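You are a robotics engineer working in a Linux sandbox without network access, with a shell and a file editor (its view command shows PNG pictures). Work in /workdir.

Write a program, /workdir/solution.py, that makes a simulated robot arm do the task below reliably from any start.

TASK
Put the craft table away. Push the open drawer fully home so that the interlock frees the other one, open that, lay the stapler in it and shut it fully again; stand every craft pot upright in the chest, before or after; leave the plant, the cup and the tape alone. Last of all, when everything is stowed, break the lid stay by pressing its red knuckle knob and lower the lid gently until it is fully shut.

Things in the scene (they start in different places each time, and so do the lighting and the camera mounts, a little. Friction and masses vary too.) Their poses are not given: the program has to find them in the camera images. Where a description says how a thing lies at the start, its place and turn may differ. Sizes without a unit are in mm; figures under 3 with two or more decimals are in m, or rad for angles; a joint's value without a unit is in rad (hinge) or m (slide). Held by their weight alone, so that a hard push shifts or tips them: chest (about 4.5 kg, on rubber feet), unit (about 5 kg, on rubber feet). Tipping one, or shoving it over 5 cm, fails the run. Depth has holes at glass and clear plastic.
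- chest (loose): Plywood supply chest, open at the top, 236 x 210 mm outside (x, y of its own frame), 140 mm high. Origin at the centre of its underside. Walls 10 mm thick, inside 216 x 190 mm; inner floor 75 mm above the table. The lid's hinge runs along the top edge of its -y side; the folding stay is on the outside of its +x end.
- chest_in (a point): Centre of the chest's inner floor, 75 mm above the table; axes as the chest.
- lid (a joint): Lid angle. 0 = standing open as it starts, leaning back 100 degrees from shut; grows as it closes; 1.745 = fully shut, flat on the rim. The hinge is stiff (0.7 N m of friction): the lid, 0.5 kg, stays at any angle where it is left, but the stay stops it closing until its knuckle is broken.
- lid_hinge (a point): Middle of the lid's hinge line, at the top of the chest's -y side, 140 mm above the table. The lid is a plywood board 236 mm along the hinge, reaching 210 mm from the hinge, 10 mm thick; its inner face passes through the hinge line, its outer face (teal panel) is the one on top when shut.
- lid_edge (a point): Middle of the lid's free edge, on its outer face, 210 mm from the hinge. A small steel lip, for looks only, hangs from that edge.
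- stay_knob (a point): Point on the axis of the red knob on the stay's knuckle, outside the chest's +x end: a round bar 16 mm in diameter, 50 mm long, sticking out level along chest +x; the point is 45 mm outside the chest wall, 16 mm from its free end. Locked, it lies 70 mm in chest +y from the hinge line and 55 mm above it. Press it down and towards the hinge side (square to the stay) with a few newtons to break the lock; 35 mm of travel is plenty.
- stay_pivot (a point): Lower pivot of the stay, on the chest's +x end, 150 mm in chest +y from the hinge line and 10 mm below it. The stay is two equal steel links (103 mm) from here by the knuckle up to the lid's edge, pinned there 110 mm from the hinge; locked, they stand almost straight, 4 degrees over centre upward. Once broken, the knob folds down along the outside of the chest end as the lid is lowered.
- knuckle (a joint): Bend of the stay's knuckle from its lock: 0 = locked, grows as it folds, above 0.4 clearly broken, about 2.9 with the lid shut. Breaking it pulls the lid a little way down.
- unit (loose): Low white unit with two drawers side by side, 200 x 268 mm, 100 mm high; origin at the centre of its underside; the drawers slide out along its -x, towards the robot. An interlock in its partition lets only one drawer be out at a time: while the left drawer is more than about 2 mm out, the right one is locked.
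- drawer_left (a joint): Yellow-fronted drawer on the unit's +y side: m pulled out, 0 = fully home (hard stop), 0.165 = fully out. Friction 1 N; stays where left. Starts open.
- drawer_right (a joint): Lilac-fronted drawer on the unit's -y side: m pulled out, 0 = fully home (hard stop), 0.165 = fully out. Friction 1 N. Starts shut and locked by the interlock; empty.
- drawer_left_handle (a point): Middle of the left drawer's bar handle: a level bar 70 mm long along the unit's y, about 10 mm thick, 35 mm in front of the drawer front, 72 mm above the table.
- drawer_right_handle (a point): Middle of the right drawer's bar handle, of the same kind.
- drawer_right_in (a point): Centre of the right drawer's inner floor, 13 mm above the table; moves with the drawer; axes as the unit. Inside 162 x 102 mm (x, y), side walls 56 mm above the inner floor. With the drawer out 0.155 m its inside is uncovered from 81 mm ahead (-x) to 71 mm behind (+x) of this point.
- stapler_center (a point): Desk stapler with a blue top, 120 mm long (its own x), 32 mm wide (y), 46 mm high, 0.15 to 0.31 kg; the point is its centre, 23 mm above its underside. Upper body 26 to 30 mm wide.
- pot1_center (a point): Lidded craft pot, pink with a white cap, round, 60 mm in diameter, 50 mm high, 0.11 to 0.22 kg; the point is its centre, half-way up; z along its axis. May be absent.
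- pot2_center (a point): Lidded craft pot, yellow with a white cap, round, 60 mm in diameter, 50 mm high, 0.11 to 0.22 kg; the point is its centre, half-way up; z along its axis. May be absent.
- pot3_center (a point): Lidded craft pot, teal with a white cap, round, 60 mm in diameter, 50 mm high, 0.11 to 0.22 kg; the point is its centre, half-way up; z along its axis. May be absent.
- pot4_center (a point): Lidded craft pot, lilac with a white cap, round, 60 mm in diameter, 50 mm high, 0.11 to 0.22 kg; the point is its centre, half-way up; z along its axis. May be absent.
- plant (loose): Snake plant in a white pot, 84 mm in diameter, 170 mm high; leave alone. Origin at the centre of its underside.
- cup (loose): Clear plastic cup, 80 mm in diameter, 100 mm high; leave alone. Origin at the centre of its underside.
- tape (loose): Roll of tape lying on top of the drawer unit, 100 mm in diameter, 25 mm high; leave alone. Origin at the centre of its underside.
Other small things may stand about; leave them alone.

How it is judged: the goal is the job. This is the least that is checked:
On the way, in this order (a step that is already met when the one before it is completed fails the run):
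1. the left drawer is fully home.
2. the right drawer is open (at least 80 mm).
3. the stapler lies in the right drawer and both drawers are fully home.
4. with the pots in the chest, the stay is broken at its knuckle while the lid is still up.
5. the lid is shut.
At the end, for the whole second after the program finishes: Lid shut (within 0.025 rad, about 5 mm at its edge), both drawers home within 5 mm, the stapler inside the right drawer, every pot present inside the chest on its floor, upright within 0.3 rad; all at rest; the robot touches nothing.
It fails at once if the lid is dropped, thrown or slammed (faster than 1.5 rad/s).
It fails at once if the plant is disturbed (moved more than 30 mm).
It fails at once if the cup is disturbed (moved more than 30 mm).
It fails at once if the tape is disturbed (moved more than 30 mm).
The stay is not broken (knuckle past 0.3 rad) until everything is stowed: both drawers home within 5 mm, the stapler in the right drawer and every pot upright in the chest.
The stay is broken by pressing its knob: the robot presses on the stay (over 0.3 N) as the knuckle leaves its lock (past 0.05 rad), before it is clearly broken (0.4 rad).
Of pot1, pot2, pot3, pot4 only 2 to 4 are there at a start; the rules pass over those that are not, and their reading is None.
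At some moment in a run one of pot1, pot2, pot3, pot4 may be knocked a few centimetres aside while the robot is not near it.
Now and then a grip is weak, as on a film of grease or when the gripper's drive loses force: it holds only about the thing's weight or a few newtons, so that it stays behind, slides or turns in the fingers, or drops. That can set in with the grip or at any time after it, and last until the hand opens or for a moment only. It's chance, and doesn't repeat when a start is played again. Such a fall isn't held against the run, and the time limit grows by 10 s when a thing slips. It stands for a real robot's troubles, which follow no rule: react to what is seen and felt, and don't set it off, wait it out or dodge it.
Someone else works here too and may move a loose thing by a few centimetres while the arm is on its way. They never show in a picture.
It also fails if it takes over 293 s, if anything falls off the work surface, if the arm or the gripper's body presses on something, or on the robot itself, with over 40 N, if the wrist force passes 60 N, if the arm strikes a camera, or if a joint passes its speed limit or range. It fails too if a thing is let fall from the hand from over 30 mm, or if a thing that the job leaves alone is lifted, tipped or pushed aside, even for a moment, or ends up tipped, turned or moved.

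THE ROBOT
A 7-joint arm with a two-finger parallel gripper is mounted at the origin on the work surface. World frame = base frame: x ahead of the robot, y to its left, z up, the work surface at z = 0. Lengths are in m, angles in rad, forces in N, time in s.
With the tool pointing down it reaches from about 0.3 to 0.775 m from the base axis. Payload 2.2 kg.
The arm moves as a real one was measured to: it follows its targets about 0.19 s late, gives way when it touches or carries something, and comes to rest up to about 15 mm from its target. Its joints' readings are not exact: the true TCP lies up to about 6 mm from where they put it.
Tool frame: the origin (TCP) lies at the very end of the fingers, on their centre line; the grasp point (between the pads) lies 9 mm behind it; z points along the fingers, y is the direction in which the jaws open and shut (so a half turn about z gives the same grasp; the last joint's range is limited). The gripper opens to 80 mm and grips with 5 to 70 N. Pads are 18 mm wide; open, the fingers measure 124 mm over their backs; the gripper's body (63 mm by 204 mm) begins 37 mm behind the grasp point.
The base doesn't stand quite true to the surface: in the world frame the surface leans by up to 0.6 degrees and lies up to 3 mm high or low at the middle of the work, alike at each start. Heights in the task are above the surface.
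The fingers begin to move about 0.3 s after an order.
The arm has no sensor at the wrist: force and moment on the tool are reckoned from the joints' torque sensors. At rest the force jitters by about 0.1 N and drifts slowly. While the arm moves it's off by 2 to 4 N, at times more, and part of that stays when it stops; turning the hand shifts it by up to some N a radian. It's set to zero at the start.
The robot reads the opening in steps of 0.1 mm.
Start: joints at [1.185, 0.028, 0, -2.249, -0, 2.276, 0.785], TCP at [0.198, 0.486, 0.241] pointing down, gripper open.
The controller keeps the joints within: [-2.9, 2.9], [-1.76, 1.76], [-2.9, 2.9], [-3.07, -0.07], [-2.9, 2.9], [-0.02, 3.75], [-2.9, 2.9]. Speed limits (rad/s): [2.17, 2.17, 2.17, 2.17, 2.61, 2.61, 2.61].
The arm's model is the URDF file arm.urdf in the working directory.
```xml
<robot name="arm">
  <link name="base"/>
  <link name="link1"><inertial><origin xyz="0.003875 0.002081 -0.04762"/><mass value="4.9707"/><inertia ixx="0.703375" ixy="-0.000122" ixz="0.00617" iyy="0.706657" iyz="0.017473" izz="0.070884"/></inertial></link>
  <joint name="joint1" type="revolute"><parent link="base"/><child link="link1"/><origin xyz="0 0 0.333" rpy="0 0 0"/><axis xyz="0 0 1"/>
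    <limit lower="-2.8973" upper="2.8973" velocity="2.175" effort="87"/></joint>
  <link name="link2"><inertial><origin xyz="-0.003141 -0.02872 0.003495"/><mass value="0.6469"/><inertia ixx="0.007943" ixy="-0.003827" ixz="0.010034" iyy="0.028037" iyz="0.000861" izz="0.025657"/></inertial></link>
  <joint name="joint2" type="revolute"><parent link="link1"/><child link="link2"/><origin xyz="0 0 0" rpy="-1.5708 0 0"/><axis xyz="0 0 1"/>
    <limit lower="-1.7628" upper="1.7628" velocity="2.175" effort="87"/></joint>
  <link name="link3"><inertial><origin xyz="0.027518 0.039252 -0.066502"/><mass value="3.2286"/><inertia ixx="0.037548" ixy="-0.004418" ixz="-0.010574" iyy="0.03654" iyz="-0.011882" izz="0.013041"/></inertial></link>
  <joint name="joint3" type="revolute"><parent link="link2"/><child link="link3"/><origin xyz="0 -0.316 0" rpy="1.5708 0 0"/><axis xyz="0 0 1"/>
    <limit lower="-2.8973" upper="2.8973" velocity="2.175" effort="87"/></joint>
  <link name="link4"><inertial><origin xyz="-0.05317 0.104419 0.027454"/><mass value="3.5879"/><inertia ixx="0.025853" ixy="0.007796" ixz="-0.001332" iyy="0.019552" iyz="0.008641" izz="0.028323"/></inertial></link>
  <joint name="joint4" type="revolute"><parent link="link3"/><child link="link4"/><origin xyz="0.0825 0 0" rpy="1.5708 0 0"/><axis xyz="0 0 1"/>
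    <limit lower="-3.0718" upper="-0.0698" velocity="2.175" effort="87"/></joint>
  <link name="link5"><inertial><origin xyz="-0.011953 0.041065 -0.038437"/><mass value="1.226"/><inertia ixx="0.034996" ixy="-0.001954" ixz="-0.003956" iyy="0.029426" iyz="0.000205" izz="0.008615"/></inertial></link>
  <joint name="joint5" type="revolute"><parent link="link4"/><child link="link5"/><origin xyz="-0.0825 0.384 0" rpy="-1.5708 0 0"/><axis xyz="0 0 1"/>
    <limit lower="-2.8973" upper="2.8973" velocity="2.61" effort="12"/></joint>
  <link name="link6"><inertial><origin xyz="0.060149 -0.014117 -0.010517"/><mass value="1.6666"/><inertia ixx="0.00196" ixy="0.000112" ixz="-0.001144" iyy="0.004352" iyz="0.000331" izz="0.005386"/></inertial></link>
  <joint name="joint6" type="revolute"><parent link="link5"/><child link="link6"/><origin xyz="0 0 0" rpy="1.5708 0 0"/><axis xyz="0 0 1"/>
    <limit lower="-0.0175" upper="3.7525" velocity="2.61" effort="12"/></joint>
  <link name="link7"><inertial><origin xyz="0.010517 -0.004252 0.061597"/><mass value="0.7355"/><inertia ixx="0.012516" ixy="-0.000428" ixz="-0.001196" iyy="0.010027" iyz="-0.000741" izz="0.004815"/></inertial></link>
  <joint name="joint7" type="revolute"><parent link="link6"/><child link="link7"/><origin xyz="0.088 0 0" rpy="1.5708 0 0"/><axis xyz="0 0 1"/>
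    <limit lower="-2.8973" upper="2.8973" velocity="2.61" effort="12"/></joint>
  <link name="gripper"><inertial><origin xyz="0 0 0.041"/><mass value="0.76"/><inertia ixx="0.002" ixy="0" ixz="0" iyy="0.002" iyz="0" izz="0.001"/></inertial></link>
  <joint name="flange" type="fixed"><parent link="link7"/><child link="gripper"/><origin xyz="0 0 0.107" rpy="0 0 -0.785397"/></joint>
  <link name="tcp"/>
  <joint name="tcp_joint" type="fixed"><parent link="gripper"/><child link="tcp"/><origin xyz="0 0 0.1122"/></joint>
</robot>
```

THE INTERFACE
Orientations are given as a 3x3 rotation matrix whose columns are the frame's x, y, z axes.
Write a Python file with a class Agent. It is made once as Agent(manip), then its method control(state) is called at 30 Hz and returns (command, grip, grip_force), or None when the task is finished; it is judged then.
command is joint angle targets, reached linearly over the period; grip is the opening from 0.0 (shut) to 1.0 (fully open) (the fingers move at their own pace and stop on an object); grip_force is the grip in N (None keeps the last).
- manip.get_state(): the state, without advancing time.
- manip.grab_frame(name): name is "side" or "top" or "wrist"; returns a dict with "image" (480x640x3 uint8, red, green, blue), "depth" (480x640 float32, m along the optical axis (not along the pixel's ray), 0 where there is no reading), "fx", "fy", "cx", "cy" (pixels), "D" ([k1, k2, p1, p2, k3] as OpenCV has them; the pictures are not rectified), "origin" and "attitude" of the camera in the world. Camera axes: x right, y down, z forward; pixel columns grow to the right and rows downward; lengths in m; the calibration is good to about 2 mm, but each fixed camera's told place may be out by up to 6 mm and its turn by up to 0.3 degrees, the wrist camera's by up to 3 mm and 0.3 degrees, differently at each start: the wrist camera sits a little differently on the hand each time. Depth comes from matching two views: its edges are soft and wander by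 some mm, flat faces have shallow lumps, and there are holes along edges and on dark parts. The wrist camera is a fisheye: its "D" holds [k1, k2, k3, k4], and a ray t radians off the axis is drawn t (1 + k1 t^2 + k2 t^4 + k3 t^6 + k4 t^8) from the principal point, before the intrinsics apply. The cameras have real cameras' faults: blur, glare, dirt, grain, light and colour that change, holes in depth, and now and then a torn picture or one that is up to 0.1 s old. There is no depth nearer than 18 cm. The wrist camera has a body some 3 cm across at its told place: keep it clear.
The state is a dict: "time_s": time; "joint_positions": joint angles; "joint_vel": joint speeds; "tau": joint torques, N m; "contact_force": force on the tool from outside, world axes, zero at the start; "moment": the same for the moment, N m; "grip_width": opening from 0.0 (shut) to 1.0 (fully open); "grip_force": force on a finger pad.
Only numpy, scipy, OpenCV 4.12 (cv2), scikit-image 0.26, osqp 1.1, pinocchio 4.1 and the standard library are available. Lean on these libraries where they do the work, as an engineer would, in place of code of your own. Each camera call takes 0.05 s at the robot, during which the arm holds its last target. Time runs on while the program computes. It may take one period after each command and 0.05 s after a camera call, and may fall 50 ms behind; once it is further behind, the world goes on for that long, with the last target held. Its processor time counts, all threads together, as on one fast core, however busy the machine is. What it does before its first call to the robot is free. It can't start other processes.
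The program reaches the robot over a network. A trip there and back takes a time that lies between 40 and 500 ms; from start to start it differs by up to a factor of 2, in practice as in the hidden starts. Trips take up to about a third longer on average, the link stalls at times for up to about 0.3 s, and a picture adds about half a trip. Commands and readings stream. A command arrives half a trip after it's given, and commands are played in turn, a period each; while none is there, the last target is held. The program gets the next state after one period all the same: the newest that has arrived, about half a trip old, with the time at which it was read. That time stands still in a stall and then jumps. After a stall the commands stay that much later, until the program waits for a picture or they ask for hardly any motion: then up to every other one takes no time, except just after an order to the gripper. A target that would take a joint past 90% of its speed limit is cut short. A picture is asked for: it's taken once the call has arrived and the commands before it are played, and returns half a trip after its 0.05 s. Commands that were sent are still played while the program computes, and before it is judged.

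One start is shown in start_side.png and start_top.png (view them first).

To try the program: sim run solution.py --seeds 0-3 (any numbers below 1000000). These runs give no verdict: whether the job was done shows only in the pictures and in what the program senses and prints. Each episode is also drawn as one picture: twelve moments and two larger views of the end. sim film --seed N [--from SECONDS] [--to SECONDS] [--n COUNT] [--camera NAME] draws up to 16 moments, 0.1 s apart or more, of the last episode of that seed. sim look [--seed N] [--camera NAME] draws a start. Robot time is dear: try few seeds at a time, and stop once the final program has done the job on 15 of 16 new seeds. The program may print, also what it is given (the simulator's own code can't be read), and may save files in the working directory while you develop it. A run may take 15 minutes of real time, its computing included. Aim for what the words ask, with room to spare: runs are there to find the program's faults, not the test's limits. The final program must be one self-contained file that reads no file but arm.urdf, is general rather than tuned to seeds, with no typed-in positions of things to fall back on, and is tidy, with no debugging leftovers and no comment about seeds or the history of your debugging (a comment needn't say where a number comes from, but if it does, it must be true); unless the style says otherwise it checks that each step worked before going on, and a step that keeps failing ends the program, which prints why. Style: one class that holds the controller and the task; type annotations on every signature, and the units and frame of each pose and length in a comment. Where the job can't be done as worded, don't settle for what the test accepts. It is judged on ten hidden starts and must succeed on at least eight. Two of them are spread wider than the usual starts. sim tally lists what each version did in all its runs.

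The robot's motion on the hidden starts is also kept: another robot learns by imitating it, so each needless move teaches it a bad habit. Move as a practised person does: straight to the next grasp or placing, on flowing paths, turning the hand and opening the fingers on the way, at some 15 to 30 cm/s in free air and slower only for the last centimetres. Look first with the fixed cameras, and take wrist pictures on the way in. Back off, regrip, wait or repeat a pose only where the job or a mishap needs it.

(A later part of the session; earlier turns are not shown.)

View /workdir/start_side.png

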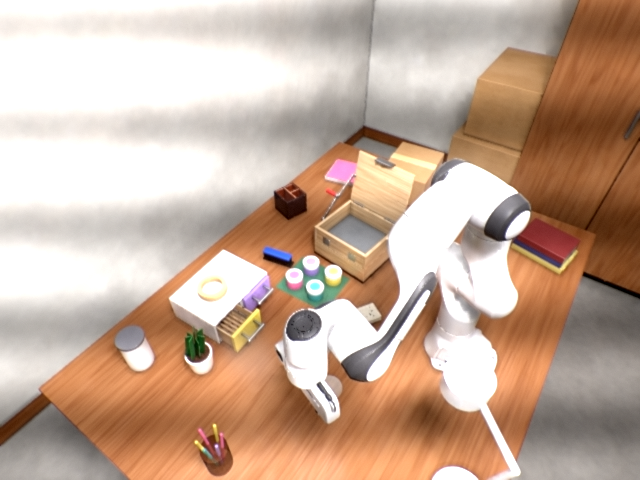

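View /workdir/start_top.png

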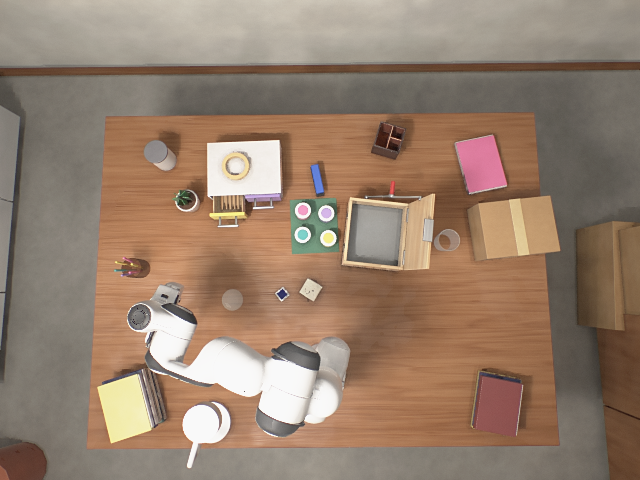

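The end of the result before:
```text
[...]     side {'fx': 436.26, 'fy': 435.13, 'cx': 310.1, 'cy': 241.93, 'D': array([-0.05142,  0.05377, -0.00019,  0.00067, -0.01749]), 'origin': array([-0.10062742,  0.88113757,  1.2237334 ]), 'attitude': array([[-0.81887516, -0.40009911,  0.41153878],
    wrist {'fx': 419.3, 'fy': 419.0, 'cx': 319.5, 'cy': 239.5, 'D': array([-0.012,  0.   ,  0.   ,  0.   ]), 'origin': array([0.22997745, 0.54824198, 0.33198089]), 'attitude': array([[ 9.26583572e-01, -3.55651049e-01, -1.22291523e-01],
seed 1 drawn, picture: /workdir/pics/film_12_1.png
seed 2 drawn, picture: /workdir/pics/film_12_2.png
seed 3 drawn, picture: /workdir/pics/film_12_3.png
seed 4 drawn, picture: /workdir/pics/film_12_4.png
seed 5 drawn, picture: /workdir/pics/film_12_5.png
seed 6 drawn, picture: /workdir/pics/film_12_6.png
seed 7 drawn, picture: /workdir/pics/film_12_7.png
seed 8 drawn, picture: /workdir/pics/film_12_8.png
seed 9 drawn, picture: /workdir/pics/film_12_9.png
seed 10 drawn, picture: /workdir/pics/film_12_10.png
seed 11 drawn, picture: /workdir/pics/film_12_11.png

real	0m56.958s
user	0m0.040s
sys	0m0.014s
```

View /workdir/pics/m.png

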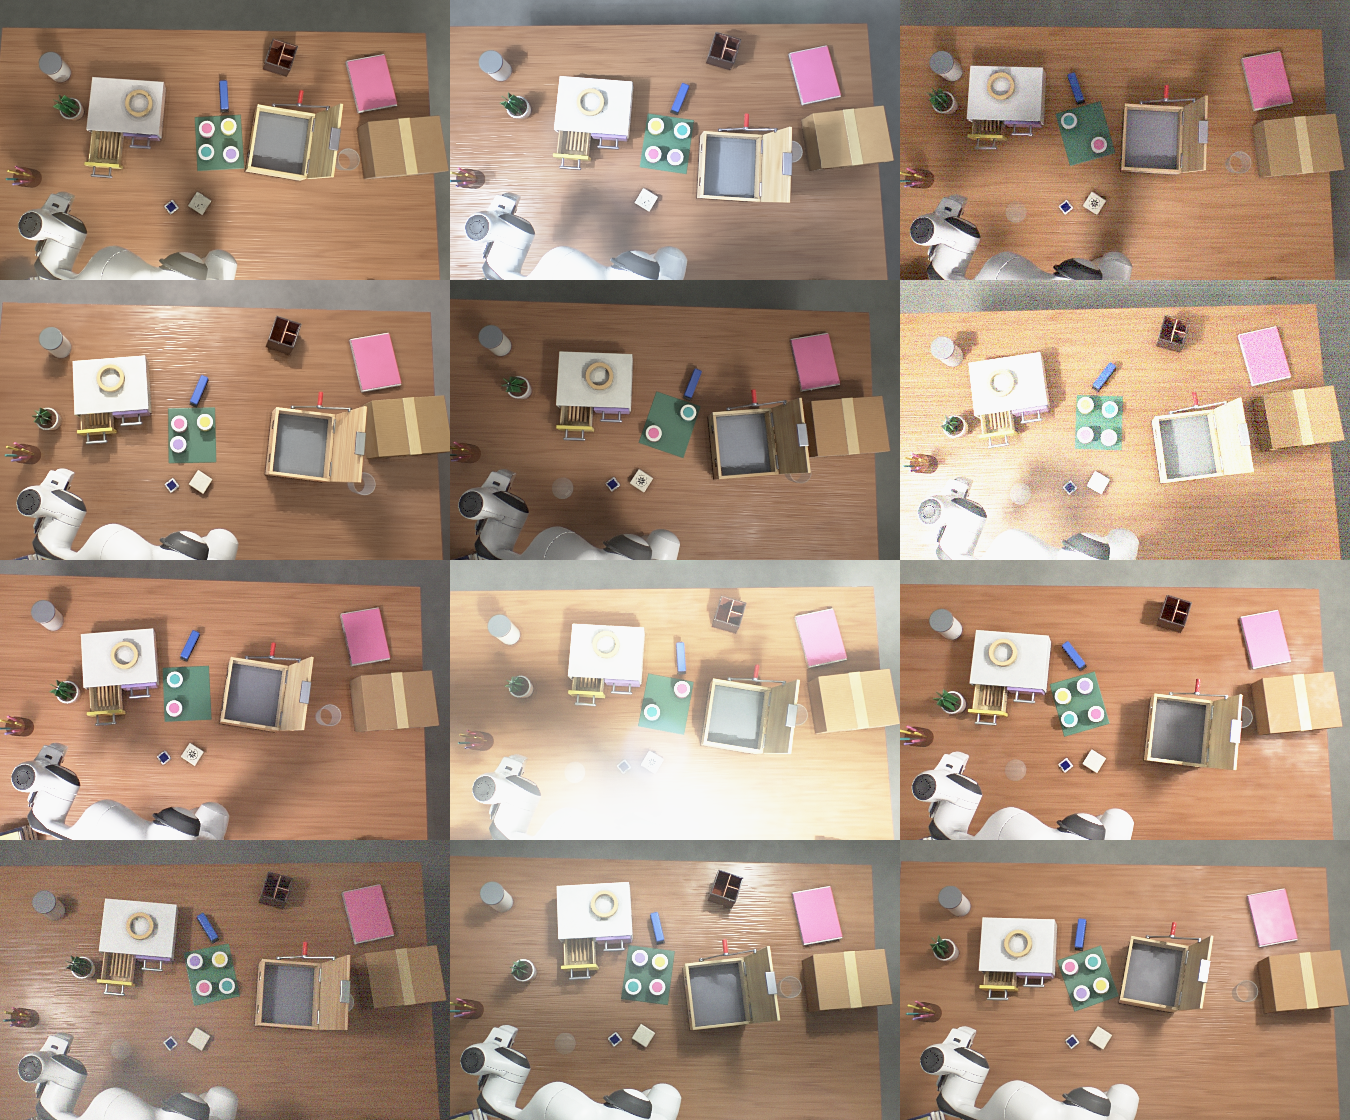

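```bash
cd /workdir; cat > dev/util.py <<'E'
import numpy as np, cv2, pickle
def rays(f, fish):
    K=np.array([[f['fx'],0,f['cx']],[0,f['fy'],f['cy']],[0,0,1]])
    u,v=np.meshgrid(np.arange(640.),np.arange(480.))
    p=np.stack([u,v],-1).reshape(-1,1,2)
    n=cv2.fisheye.undistortPoints(p,K,np.array(f['D'])) if fish else cv2.undistortPoints(p,K,np.array(f['D']))
    return np.concatenate([n.reshape(480,640,2),np.ones((480,640,1))],-1)
def cloud(f):
    r=rays(f,len(f['D'])==4)
    P=(r*f['depth'][...,None])@f['attitude'].T+f['origin']
    P[f['depth']<=0]=np.nan
    return P
def hmap(f,res=0.002,x=(0.15,0.9),y=(-0.65,0.6),zr=(-0.01,0.16),rad=1):
    P=cloud(f).reshape(-1,3); C=f['image'].reshape(-1,3)
    ok=np.isfinite(P[:,2]); P=P[ok];C=C[ok]
    o=np.argsort(P[:,2]);P=P[o];C=C[o]
    H=int((x[1]-x[0])/res);W=int((y[1]-y[0])/res)
    r=((x[1]-P[:,0])/res).astype(int);c=((y[1]-P[:,1])/res).astype(int)
    z=np.clip((P[:,2]-zr[0])/(zr[1]-zr[0])*255,0,255).astype(np.uint8)
    col=cv2.applyColorMap(z[:,None],cv2.COLORMAP_TURBO)[:,0]
    a=np.zeros((H,W,3),np.uint8);b=a.copy()
    ok=(r>=0)&(r<H-rad)&(c>=0)&(c<W-rad)
    for i in range(rad+1):
      for j in range(rad+1):
        a[r[ok]+i,c[ok]+j]=col[ok]; b[r[ok]+i,c[ok]+j]=C[ok][:,::-1]
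    return a,b
E
cat > dev/v1.py <<'E'
from util import *
rows=[]
for i in (0,9,11):
    d=pickle.load(open(f'data/start{i:02d}.pkl','rb'))
    rows.append(np.hstack([hmap(d['top',0])[0],hmap(d['side',0])[0]]))
cv2.imwrite('pics/m.png',np.vstack(rows))
for i in range(12):
    d=pickle.load(open(f'data/start{i:02d}.pkl','rb'))
    for c in ('top','side','wrist'):
        P=cloud(d[c,0]).reshape(-1,3); P2=cloud(d[c,1]).reshape(-1,3)
        m=(abs(P[:,2])<0.025)&(P[:,0]>0.15)&(P[:,0]<0.85)&(abs(P[:,1])<0.6)
        A=np.c_[P[m,0]-.5,P[m,1],np.ones(m.sum())]
        w=np.linalg.lstsq(A,P[m,2],rcond=None)[0]
        print(i,c,w.round(4),(P[m,2]-A@w).std().round(4),np.nanstd(P[m,2]-P2[m,2]).round(4),end=' | ')
    print()
E
python3 dev/v1.py
```

View /workdir/pics/m.png

```text
0 top [ 0.0001 -0.007   0.0111] 0.0062 0.0085 | 0 side [-0.0009 -0.0095 -0.0022] 0.0072 0.005 | 0 wrist [ 0.007  -0.0026  0.0041] 0.0014 0.0011 | 
1 top [ 0.0005 -0.0053  0.0034] 0.0073 0.009 | 1 side [ 0.0031 -0.0088  0.001 ] 0.0067 0.005 | 1 wrist [ 0.0099 -0.003   0.0037] 0.0014 0.0011 | 
2 top [ 0.     -0.0092 -0.0026] 0.0081 0.0092 | 2 side [ 0.0001 -0.0098 -0.0023] 0.0078 0.0051 | 2 wrist [ 0.0145 -0.0029  0.0025] 0.0029 0.0011 | 
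3 top [ 0.005  -0.0091  0.0039] 0.0072 0.0091 | 3 side [ 0.0073 -0.0079  0.0071] 0.005 0.005 | 3 wrist [ 0.016  -0.0035  0.0046] 0.002 0.0011 | 
4 top [ 0.002  -0.0113  0.0097] 0.0065 0.0088 | 4 side [ 0.0032 -0.0141  0.0074] 0.0052 0.0049 | 4 wrist [ 0.0088 -0.0026  0.0042] 0.0015 0.0011 | 
5 top [ 0.0002 -0.0088  0.0045] 0.007 0.009 | 5 side [ 0.0019 -0.0089  0.0005] 0.0062 0.0051 | 5 wrist [ 0.0123 -0.0032  0.0034] 0.0016 0.0011 | 
6 top [ 0.0019 -0.013   0.0042] 0.0069 0.0089 | 6 side [ 0.0066 -0.0107  0.0086] 0.0046 0.0049 | 6 wrist [ 0.0094 -0.0028  0.0054] 0.0013 0.0011 | 
7 top [ 0.0063 -0.0088  0.0026] 0.0071 0.0088 | 7 side [ 0.002  -0.0098  0.0015] 0.006 0.0052 | 7 wrist [ 0.0122 -0.0061  0.0063] 0.0017 0.0011 | 
8 top [ 0.0011 -0.0097  0.0081] 0.0067 0.0087 | 8 side [ 0.0003 -0.0122  0.0046] 0.0052 0.0051 | 8 wrist [ 0.0131 -0.0041  0.006 ] 0.0012 0.0011 | 
9 top [ 0.0022 -0.0109  0.0027] 0.0074 0.009 | 9 side [ 0.0016 -0.0068 -0.0058] 0.0081 0.0054 | 9 wrist [0.0147 0.0008 0.0047] 0.0016 0.0011 | 
10 top [ 0.0014 -0.0054  0.0002] 0.0077 0.0092 | 10 side [-0.0024 -0.0089 -0.0011] 0.0069 0.0052 | 10 wrist [ 0.0168 -0.0026  0.0035] 0.0031 0.0011 | 
11 top [-0.0013 -0.0109  0.0062] 0.0069 0.009 | 11 side [ 0.0016 -0.0096  0.0097] 0.0044 0.005 | 11 wrist [ 0.0153 -0.0038  0.0044] 0.0012 0.0011 |
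```

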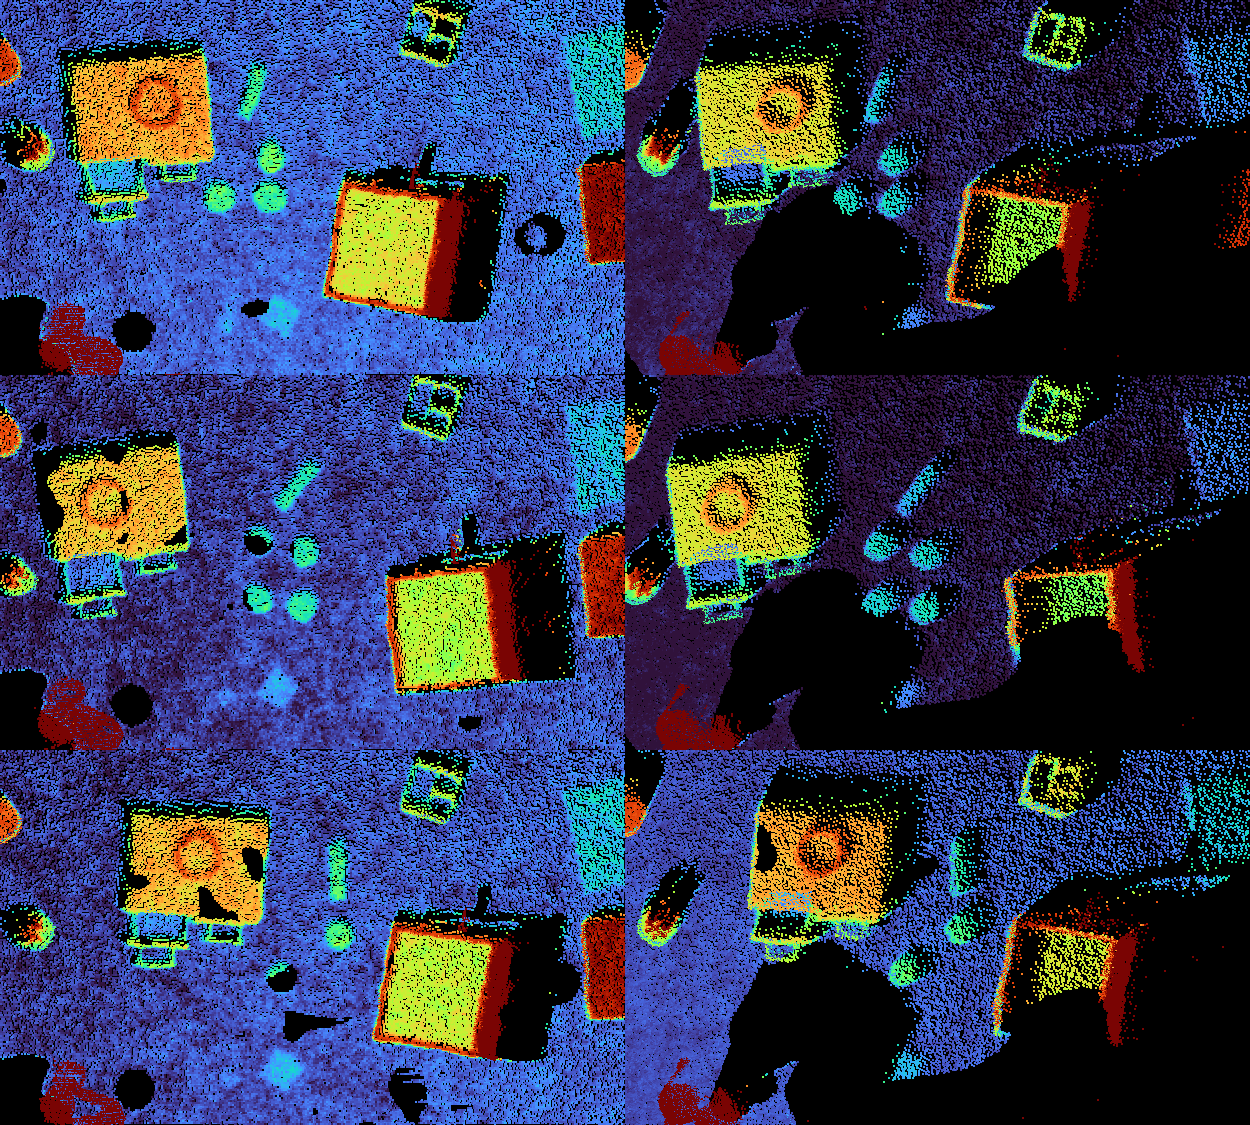

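```bash
cd /workdir; cat > dev/explore.py <<'E'
import numpy as np, pickle, pinocchio as pin
from scipy.spatial.transform import Rotation as Rot
def ori(yaw,pitch=0,roll=0):
    return Rot.from_euler('ZYX',[yaw,-pitch,np.pi+roll]).as_matrix()
class Agent:
    def __init__(s, m):
        s.m=m; s.model=pin.buildModelFromUrdf('arm.urdf'); s.data=s.model.createData(); s.f=s.model.getFrameId('tcp')
        s.st=m.get_state(); s.q=s.st['joint_positions'].copy(); s.log=[]; s.fr=[]; s.g=1.0
        T=s.fk(s.q); s.p=np.r_[T.translation,np.arctan2(T.rotation[1,0],T.rotation[0,0]),0,0]
        s.gen=s.run()
    def fk(s,q):
        pin.framesForwardKinematics(s.model,s.data,q); return s.data.oMf[s.f].copy()
    def ik(s,p):
        q=s.q.copy(); R=ori(*p[3:])
        for _ in range(3):
            T=s.fk(q); e=np.r_[p[:3]-T.translation,pin.log3(R@T.rotation.T)]
            J=pin.computeFrameJacobian(s.model,s.data,q,s.f,pin.LOCAL_WORLD_ALIGNED)
            Ji=np.linalg.pinv(J); n=np.zeros(7); n[2]=-0.05*q[2]
            q=q+Ji@e+(np.eye(7)-Ji@J)@n
        return q
    def move(s,p,T,wait=1.0):
        p0=s.p.copy(); p=np.array(p,float); N=int(T*30)
        for i in range(1,N+1):
            u=i/N; u=u**3*(10-15*u+6*u*u); s.p=p0+(p-p0)*u; s.q=s.ik(s.p); yield
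        for i in range(int(wait*30)): yield
    def shot(s,n='wrist'):
        s.fr.append((n,len(s.log),s.m.grab_frame(n)))
    def run(s):
        yield from s.move([.44,.33,.22,0,0,0],2); s.shot()
        s.g=0.0
        yield from s.move([.50,.26,.22,0,0,0],1); s.shot()
        yield from s.move([.70,.09,.19,0,0,0],1.8); s.shot()
        s.g=1.0
        yield from s.move([.53,.09,.20,1.57,0,0],1.8); s.shot()
        yield from s.move([.50,.06,.12,1.57,0,0],1); s.shot()
        yield from s.move([.50,.06,.10,1.57,0,0],1.5)
        yield from s.move([.51,.06,.10,1.57,0,0],1)
        yield from s.move([.50,.06,.10,1.57,0,0],1)
        yield from s.move([.50,.06,.25,1.57,0,0],1,0)
        yield from s.move([.42,-.12,.27,1.4,0,0],1.5,0); s.shot(); s.shot(); s.shot();s.shot('top');s.shot('side')
        yield from s.move([.56,-.14,.31,0,0,0],1.8); s.shot()
        yield from s.move([.56,-.12,.31,0,0,-.5],1.5); s.shot();s.shot('side')
    def control(s, st):
        s.st=st
        try: next(s.gen)
        except StopIteration:
            pickle.dump((s.log,s.fr),open('data/explore.pkl','wb')); return None
        s.log.append((st,s.q.copy(),s.p.copy(),s.g))
        return s.q,s.g,20
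E
time sim run dev/explore.py --seeds 0
cat > dev/v2.py <<'E'
from util import *
log,fr=pickle.load(open('data/explore.pkl','rb'))
ims=[]
for n,i,f in fr:
    if n!='wrist':continue
    z=np.nan_to_num(cloud(f)[...,2],nan=-1)
    c=cv2.applyColorMap(np.clip((z+.01)/.22*255,0,255).astype(np.uint8),cv2.COLORMAP_TURBO); c[z==-1]=0
    ims.append(np.hstack([f['image'][...,::-1],c]))
cv2.imwrite('pics/m.png',np.vstack(ims[:3]));cv2.imwrite('pics/m2.png',np.vstack([ims[3],ims[4],ims[5]]));cv2.imwrite('pics/m3.png',np.vstack(ims[7:]))
E
python3 dev/v2.py
```

View /workdir/pics/m.png

View /workdir/pics/m2.png

View /workdir/pics/m3.png

```text
seed 0: ran (31.55 s, 0.06 s of it while the program computed)
  peaks (forces smoothed over 0.04 s; joint_speed as a share of its limit): {'wrist_N': 1.96, 'joint_speed': 0.59}
seed 0 drawn, picture: /workdir/pics/film_13_0.png
1 run

real	0m56.749s
user	0m0.036s
sys	0m0.013s
```

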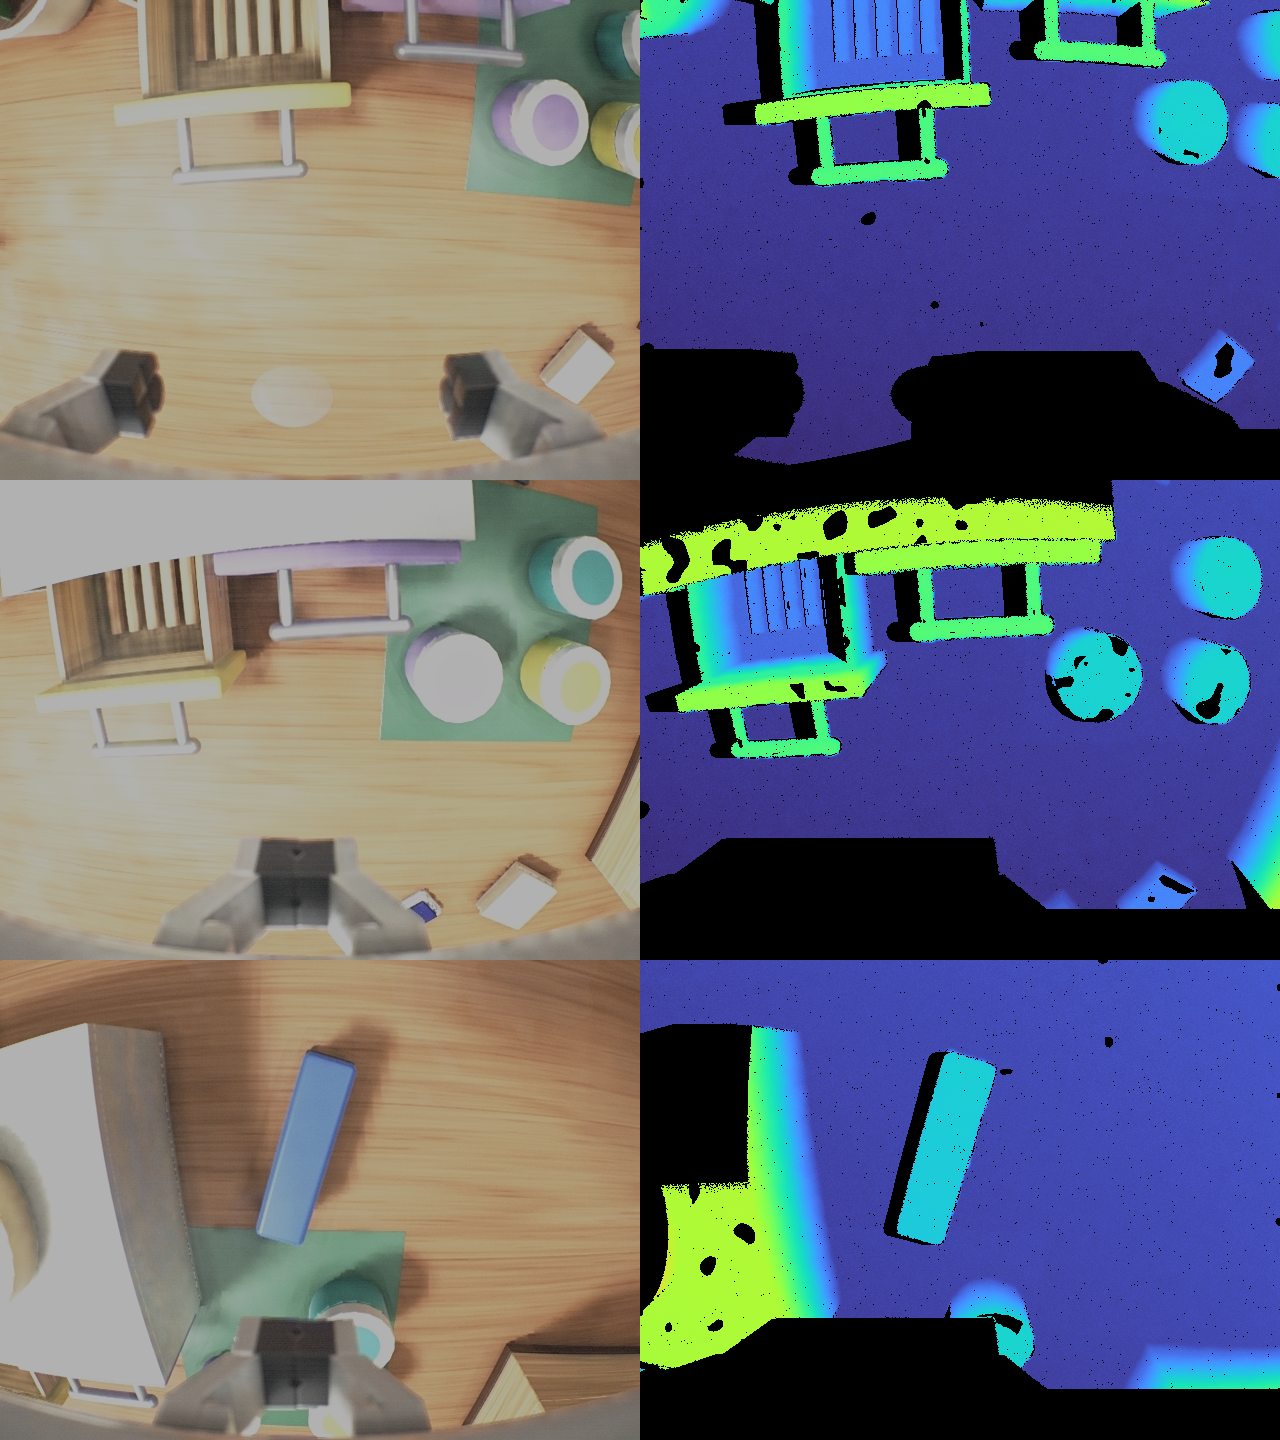

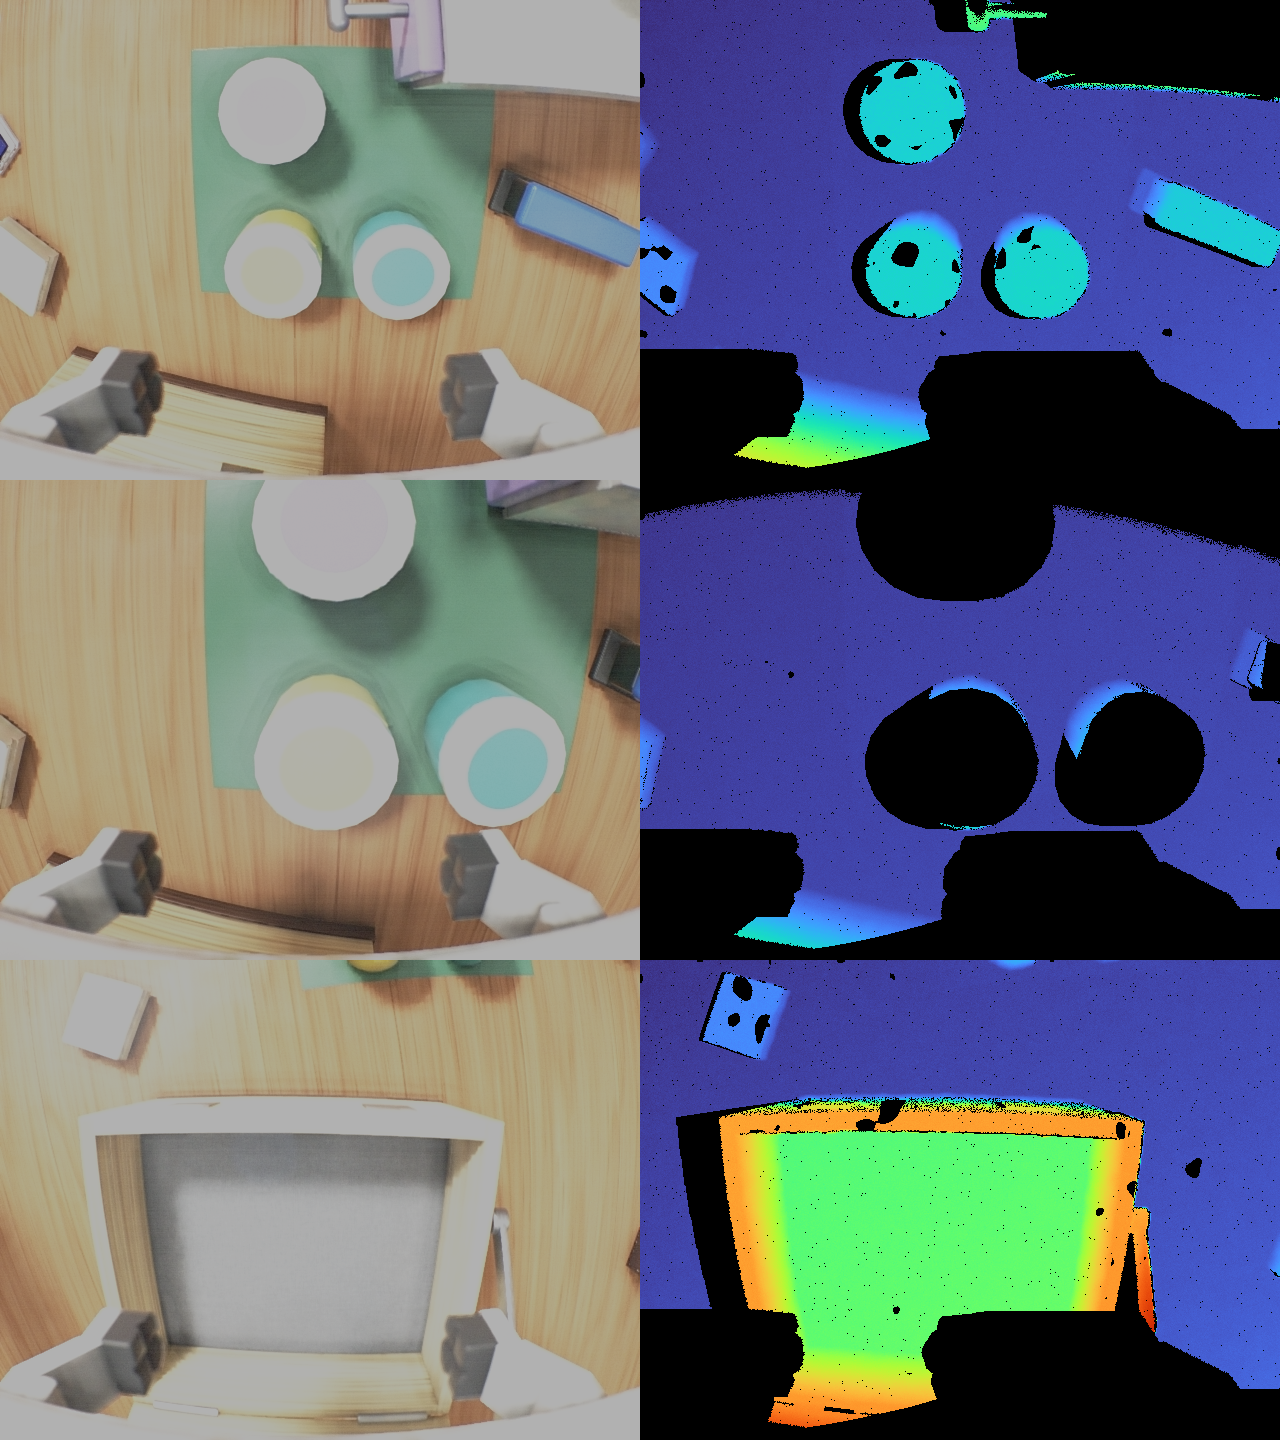

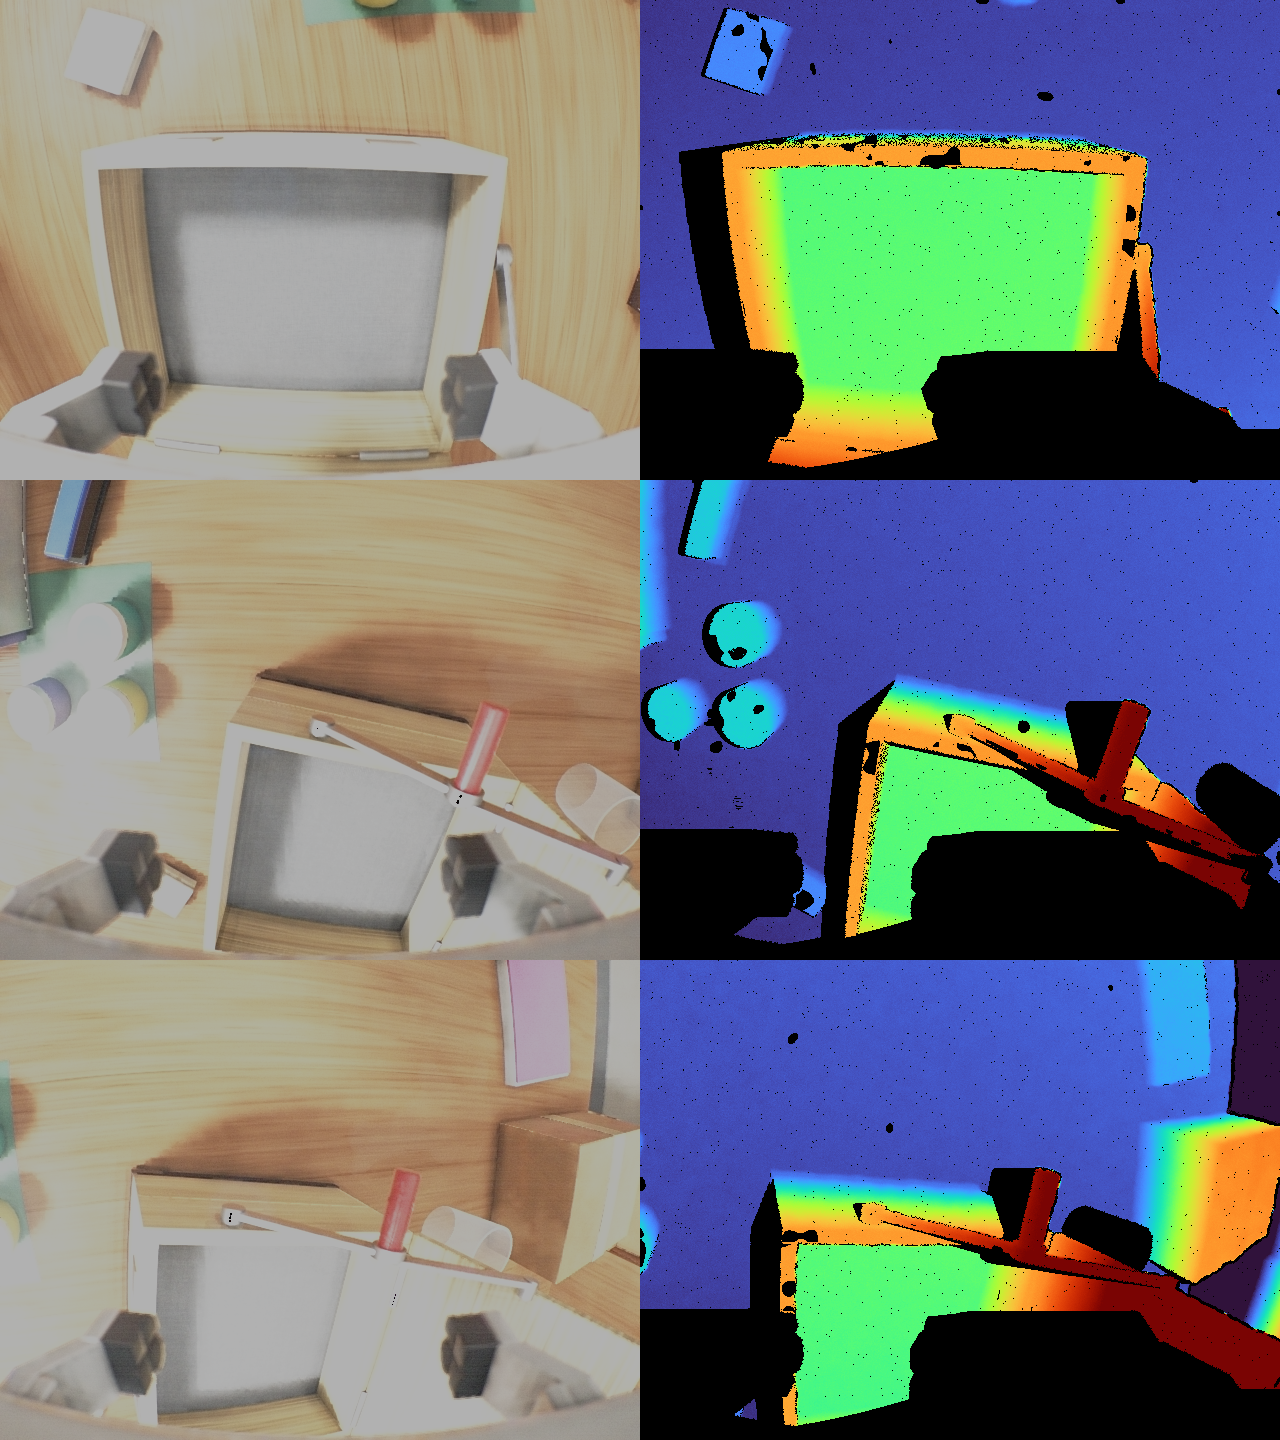

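```bash
cd /workdir; cat >> dev/util.py <<'E'
import pinocchio as pin
model=pin.buildModelFromUrdf('/workdir/arm.urdf');data=model.createData();fid=model.getFrameId('tcp')
def fk(q):
    pin.framesForwardKinematics(model,data,np.array(q)); return data.oMf[fid].copy()
def plot(t,series,fn,W=1500,H=190):
    cols=[(0,0,220),(0,160,0),(220,0,0),(0,160,200),(200,0,200),(150,150,0),(0,0,0)]
    out=[]
    for name,Y in series:
        Y=np.array(Y).reshape(len(t),-1); im=np.full((H,W,3),255,np.uint8)
        lo,hi=np.nanmin(Y),np.nanmax(Y); hi+=1e-9
        X=((t-t[0])/(t[-1]-t[0])*(W-60)+55)
        fy=lambda y:(H-15-(y-lo)/(hi-lo)*(H-30))
        step=max(1,int((t[-1]-t[0])/30))
        for s in np.arange(np.ceil(t[0]),t[-1],step):
            x=int((s-t[0])/(t[-1]-t[0])*(W-60)+55); cv2.line(im,(x,0),(x,H),(225,225,225)); cv2.putText(im,'%d'%s,(x,H-3),0,.35,(0,0,0))
        for y in np.linspace(lo,hi,5): cv2.putText(im,'%.3g'%y,(0,int(fy(y))),0,.35,(0,0,0)); cv2.line(im,(50,int(fy(y))),(W,int(fy(y))),(235,235,235))
        if lo<0<hi: cv2.line(im,(50,int(fy(0))),(W,int(fy(0))),(150,150,150))
        for k in range(Y.shape[1]): cv2.polylines(im,[np.c_[X,fy(np.nan_to_num(Y[:,k]))].astype(np.int32)],False,cols[k%7],1,cv2.LINE_AA)
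        cv2.putText(im,name,(60,12),0,.45,(0,0,0)); out.append(im)
    cv2.imwrite(fn,np.vstack(out))
E
cat > dev/v3.py <<'E'
from util import *
np.set_printoptions(precision=4,suppress=True,linewidth=160)
log,fr=pickle.load(open('data/explore.pkl','rb'))
t=np.array([l[0]['time_s'] for l in log]);q=np.array([l[0]['joint_positions'] for l in log]);qc=np.array([l[1] for l in log])
p=np.array([fk(x).translation for x in q]);pc=np.array([fk(x).translation for x in qc]);F=np.array([l[0]['contact_force'] for l in log])
for d in range(6,12):
    print(d,np.sqrt(((q[d:]-qc[:-d])**2).mean(0)))
d=9
sh=lambda a:np.r_[np.repeat(a[:1],d,0),a[:-d]]
plot(t,[('pos',np.c_[p,pc]),('perr mm',(p-sh(pc))*1e3),('qerr mrad',(q-sh(qc))*1e3),('qc',qc),('F',F),('w',[[l[0]['grip_width'],l[3]] for l in log]),('dt',np.r_[0,np.diff(t)])],'pics/m.png')
for n,i,f in fr:
    if n=='wrist':
        T=fk(q[i-1]); print(i,T.rotation.T@(f['origin']-T.translation),(q[i-1]-qc[i-1])*1e3,(p[i-1]-pc[i-1])*1e3)
        P=cloud(f).reshape(-1,3); m=abs(P[:,2])<.02
        for k in range(3):
            A=np.c_[P[:,0]-.5,P[:,1],np.ones(len(P))]; w=np.linalg.lstsq(A[m],P[m,2],rcond=None)[0]; m=abs(A@w-P[:,2])<.003
        print('   plane',w)
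print(T.rotation.T@f['attitude'])
E
python3 dev/v3.py
```

View /workdir/pics/m.png

```text
6 [0.0292 0.0479 0.0169 0.0624 0.0273 0.0363 0.1069]
7 [0.0255 0.0434 0.016  0.0567 0.0246 0.0335 0.0952]
8 [0.022  0.0388 0.015  0.0511 0.0221 0.0308 0.0836]
9 [0.0187 0.0343 0.0141 0.0455 0.0199 0.0283 0.0723]
10 [0.016  0.03   0.0133 0.0401 0.018  0.0261 0.0615]
11 [0.0139 0.0259 0.0125 0.0349 0.0166 0.0242 0.0515]
90 [ 0.0699  0.0068 -0.092 ] [ 16.4563  -9.7276 -18.3304 -16.0111  -7.033   -7.5185  -9.634 ] [-4.6297 -5.8639 -2.0956]
   plane [ 0.0136 -0.0038  0.0049]
150 [ 0.0699  0.0068 -0.0919] [ 15.0679  -9.6461 -14.832  -19.8766  -6.1021   6.0335  13.6853] [-4.8119 -3.2743 -2.5478]
   plane [ 0.0145 -0.0058  0.0052]
234 [ 0.0699  0.0068 -0.0919] [ 15.3097 -13.5033 -15.8501 -32.8988  -9.2858  28.8113  16.5021] [-3.3095 -1.5664 -2.8002]
   plane [ 0.0124 -0.0115  0.0047]
318 [ 0.0699  0.0068 -0.092 ] [-18.4405  23.7369  18.4021  22.8232 -10.6636 -21.0142  17.9222] [ 2.2473 -0.3475 -5.0831]
   plane [ 0.01   -0.0153  0.0061]
378 [ 0.0699  0.0068 -0.092 ] [  2.6849   6.2372   2.3296   8.5082 -18.241  -20.5888  25.8598] [-1.7655  1.6168 -1.8773]
   plane [ 0.0104 -0.0136  0.0059]
648 [ 0.0246 -0.0021 -0.0962] [137.5481  61.7133 -28.34    33.9267   1.1593  31.0902  82.0393] [26.4207 44.35   -9.9235]
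   plane [ 0.0062 -0.018   0.005 ]
648 [ 0.0204 -0.004  -0.0969] [137.5481  61.7133 -28.34    33.9267   1.1593  31.0902  82.0393] [26.4207 44.35   -9.9235]
   plane [ 0.0061 -0.0182  0.005 ]
648 [ 0.0227 -0.0043 -0.0965] [137.5481  61.7133 -28.34    33.9267   1.1593  31.0902  82.0393] [26.4207 44.35   -9.9235]
   plane [ 0.0062 -0.0182  0.005 ]
732 [ 0.0699  0.0068 -0.092 ] [-13.386  -10.0887  11.079  -27.5146  -9.6337  29.8577 -10.0425] [-2.953  -2.0639 -4.3127]
   plane [ 0.0097 -0.0145  0.0051]
807 [ 0.0699  0.0068 -0.092 ] [-14.6173  13.9549   8.6848   6.3332  19.3089  18.5188 -16.8448] [ 4.3605  0.5567 -5.3616]
   plane [ 0.0228 -0.0103  0.0053]
[[-0.8106 -0.4043  0.4236]
 [ 0.5288 -0.8162  0.2328]
 [ 0.2516  0.4127  0.8754]]
```

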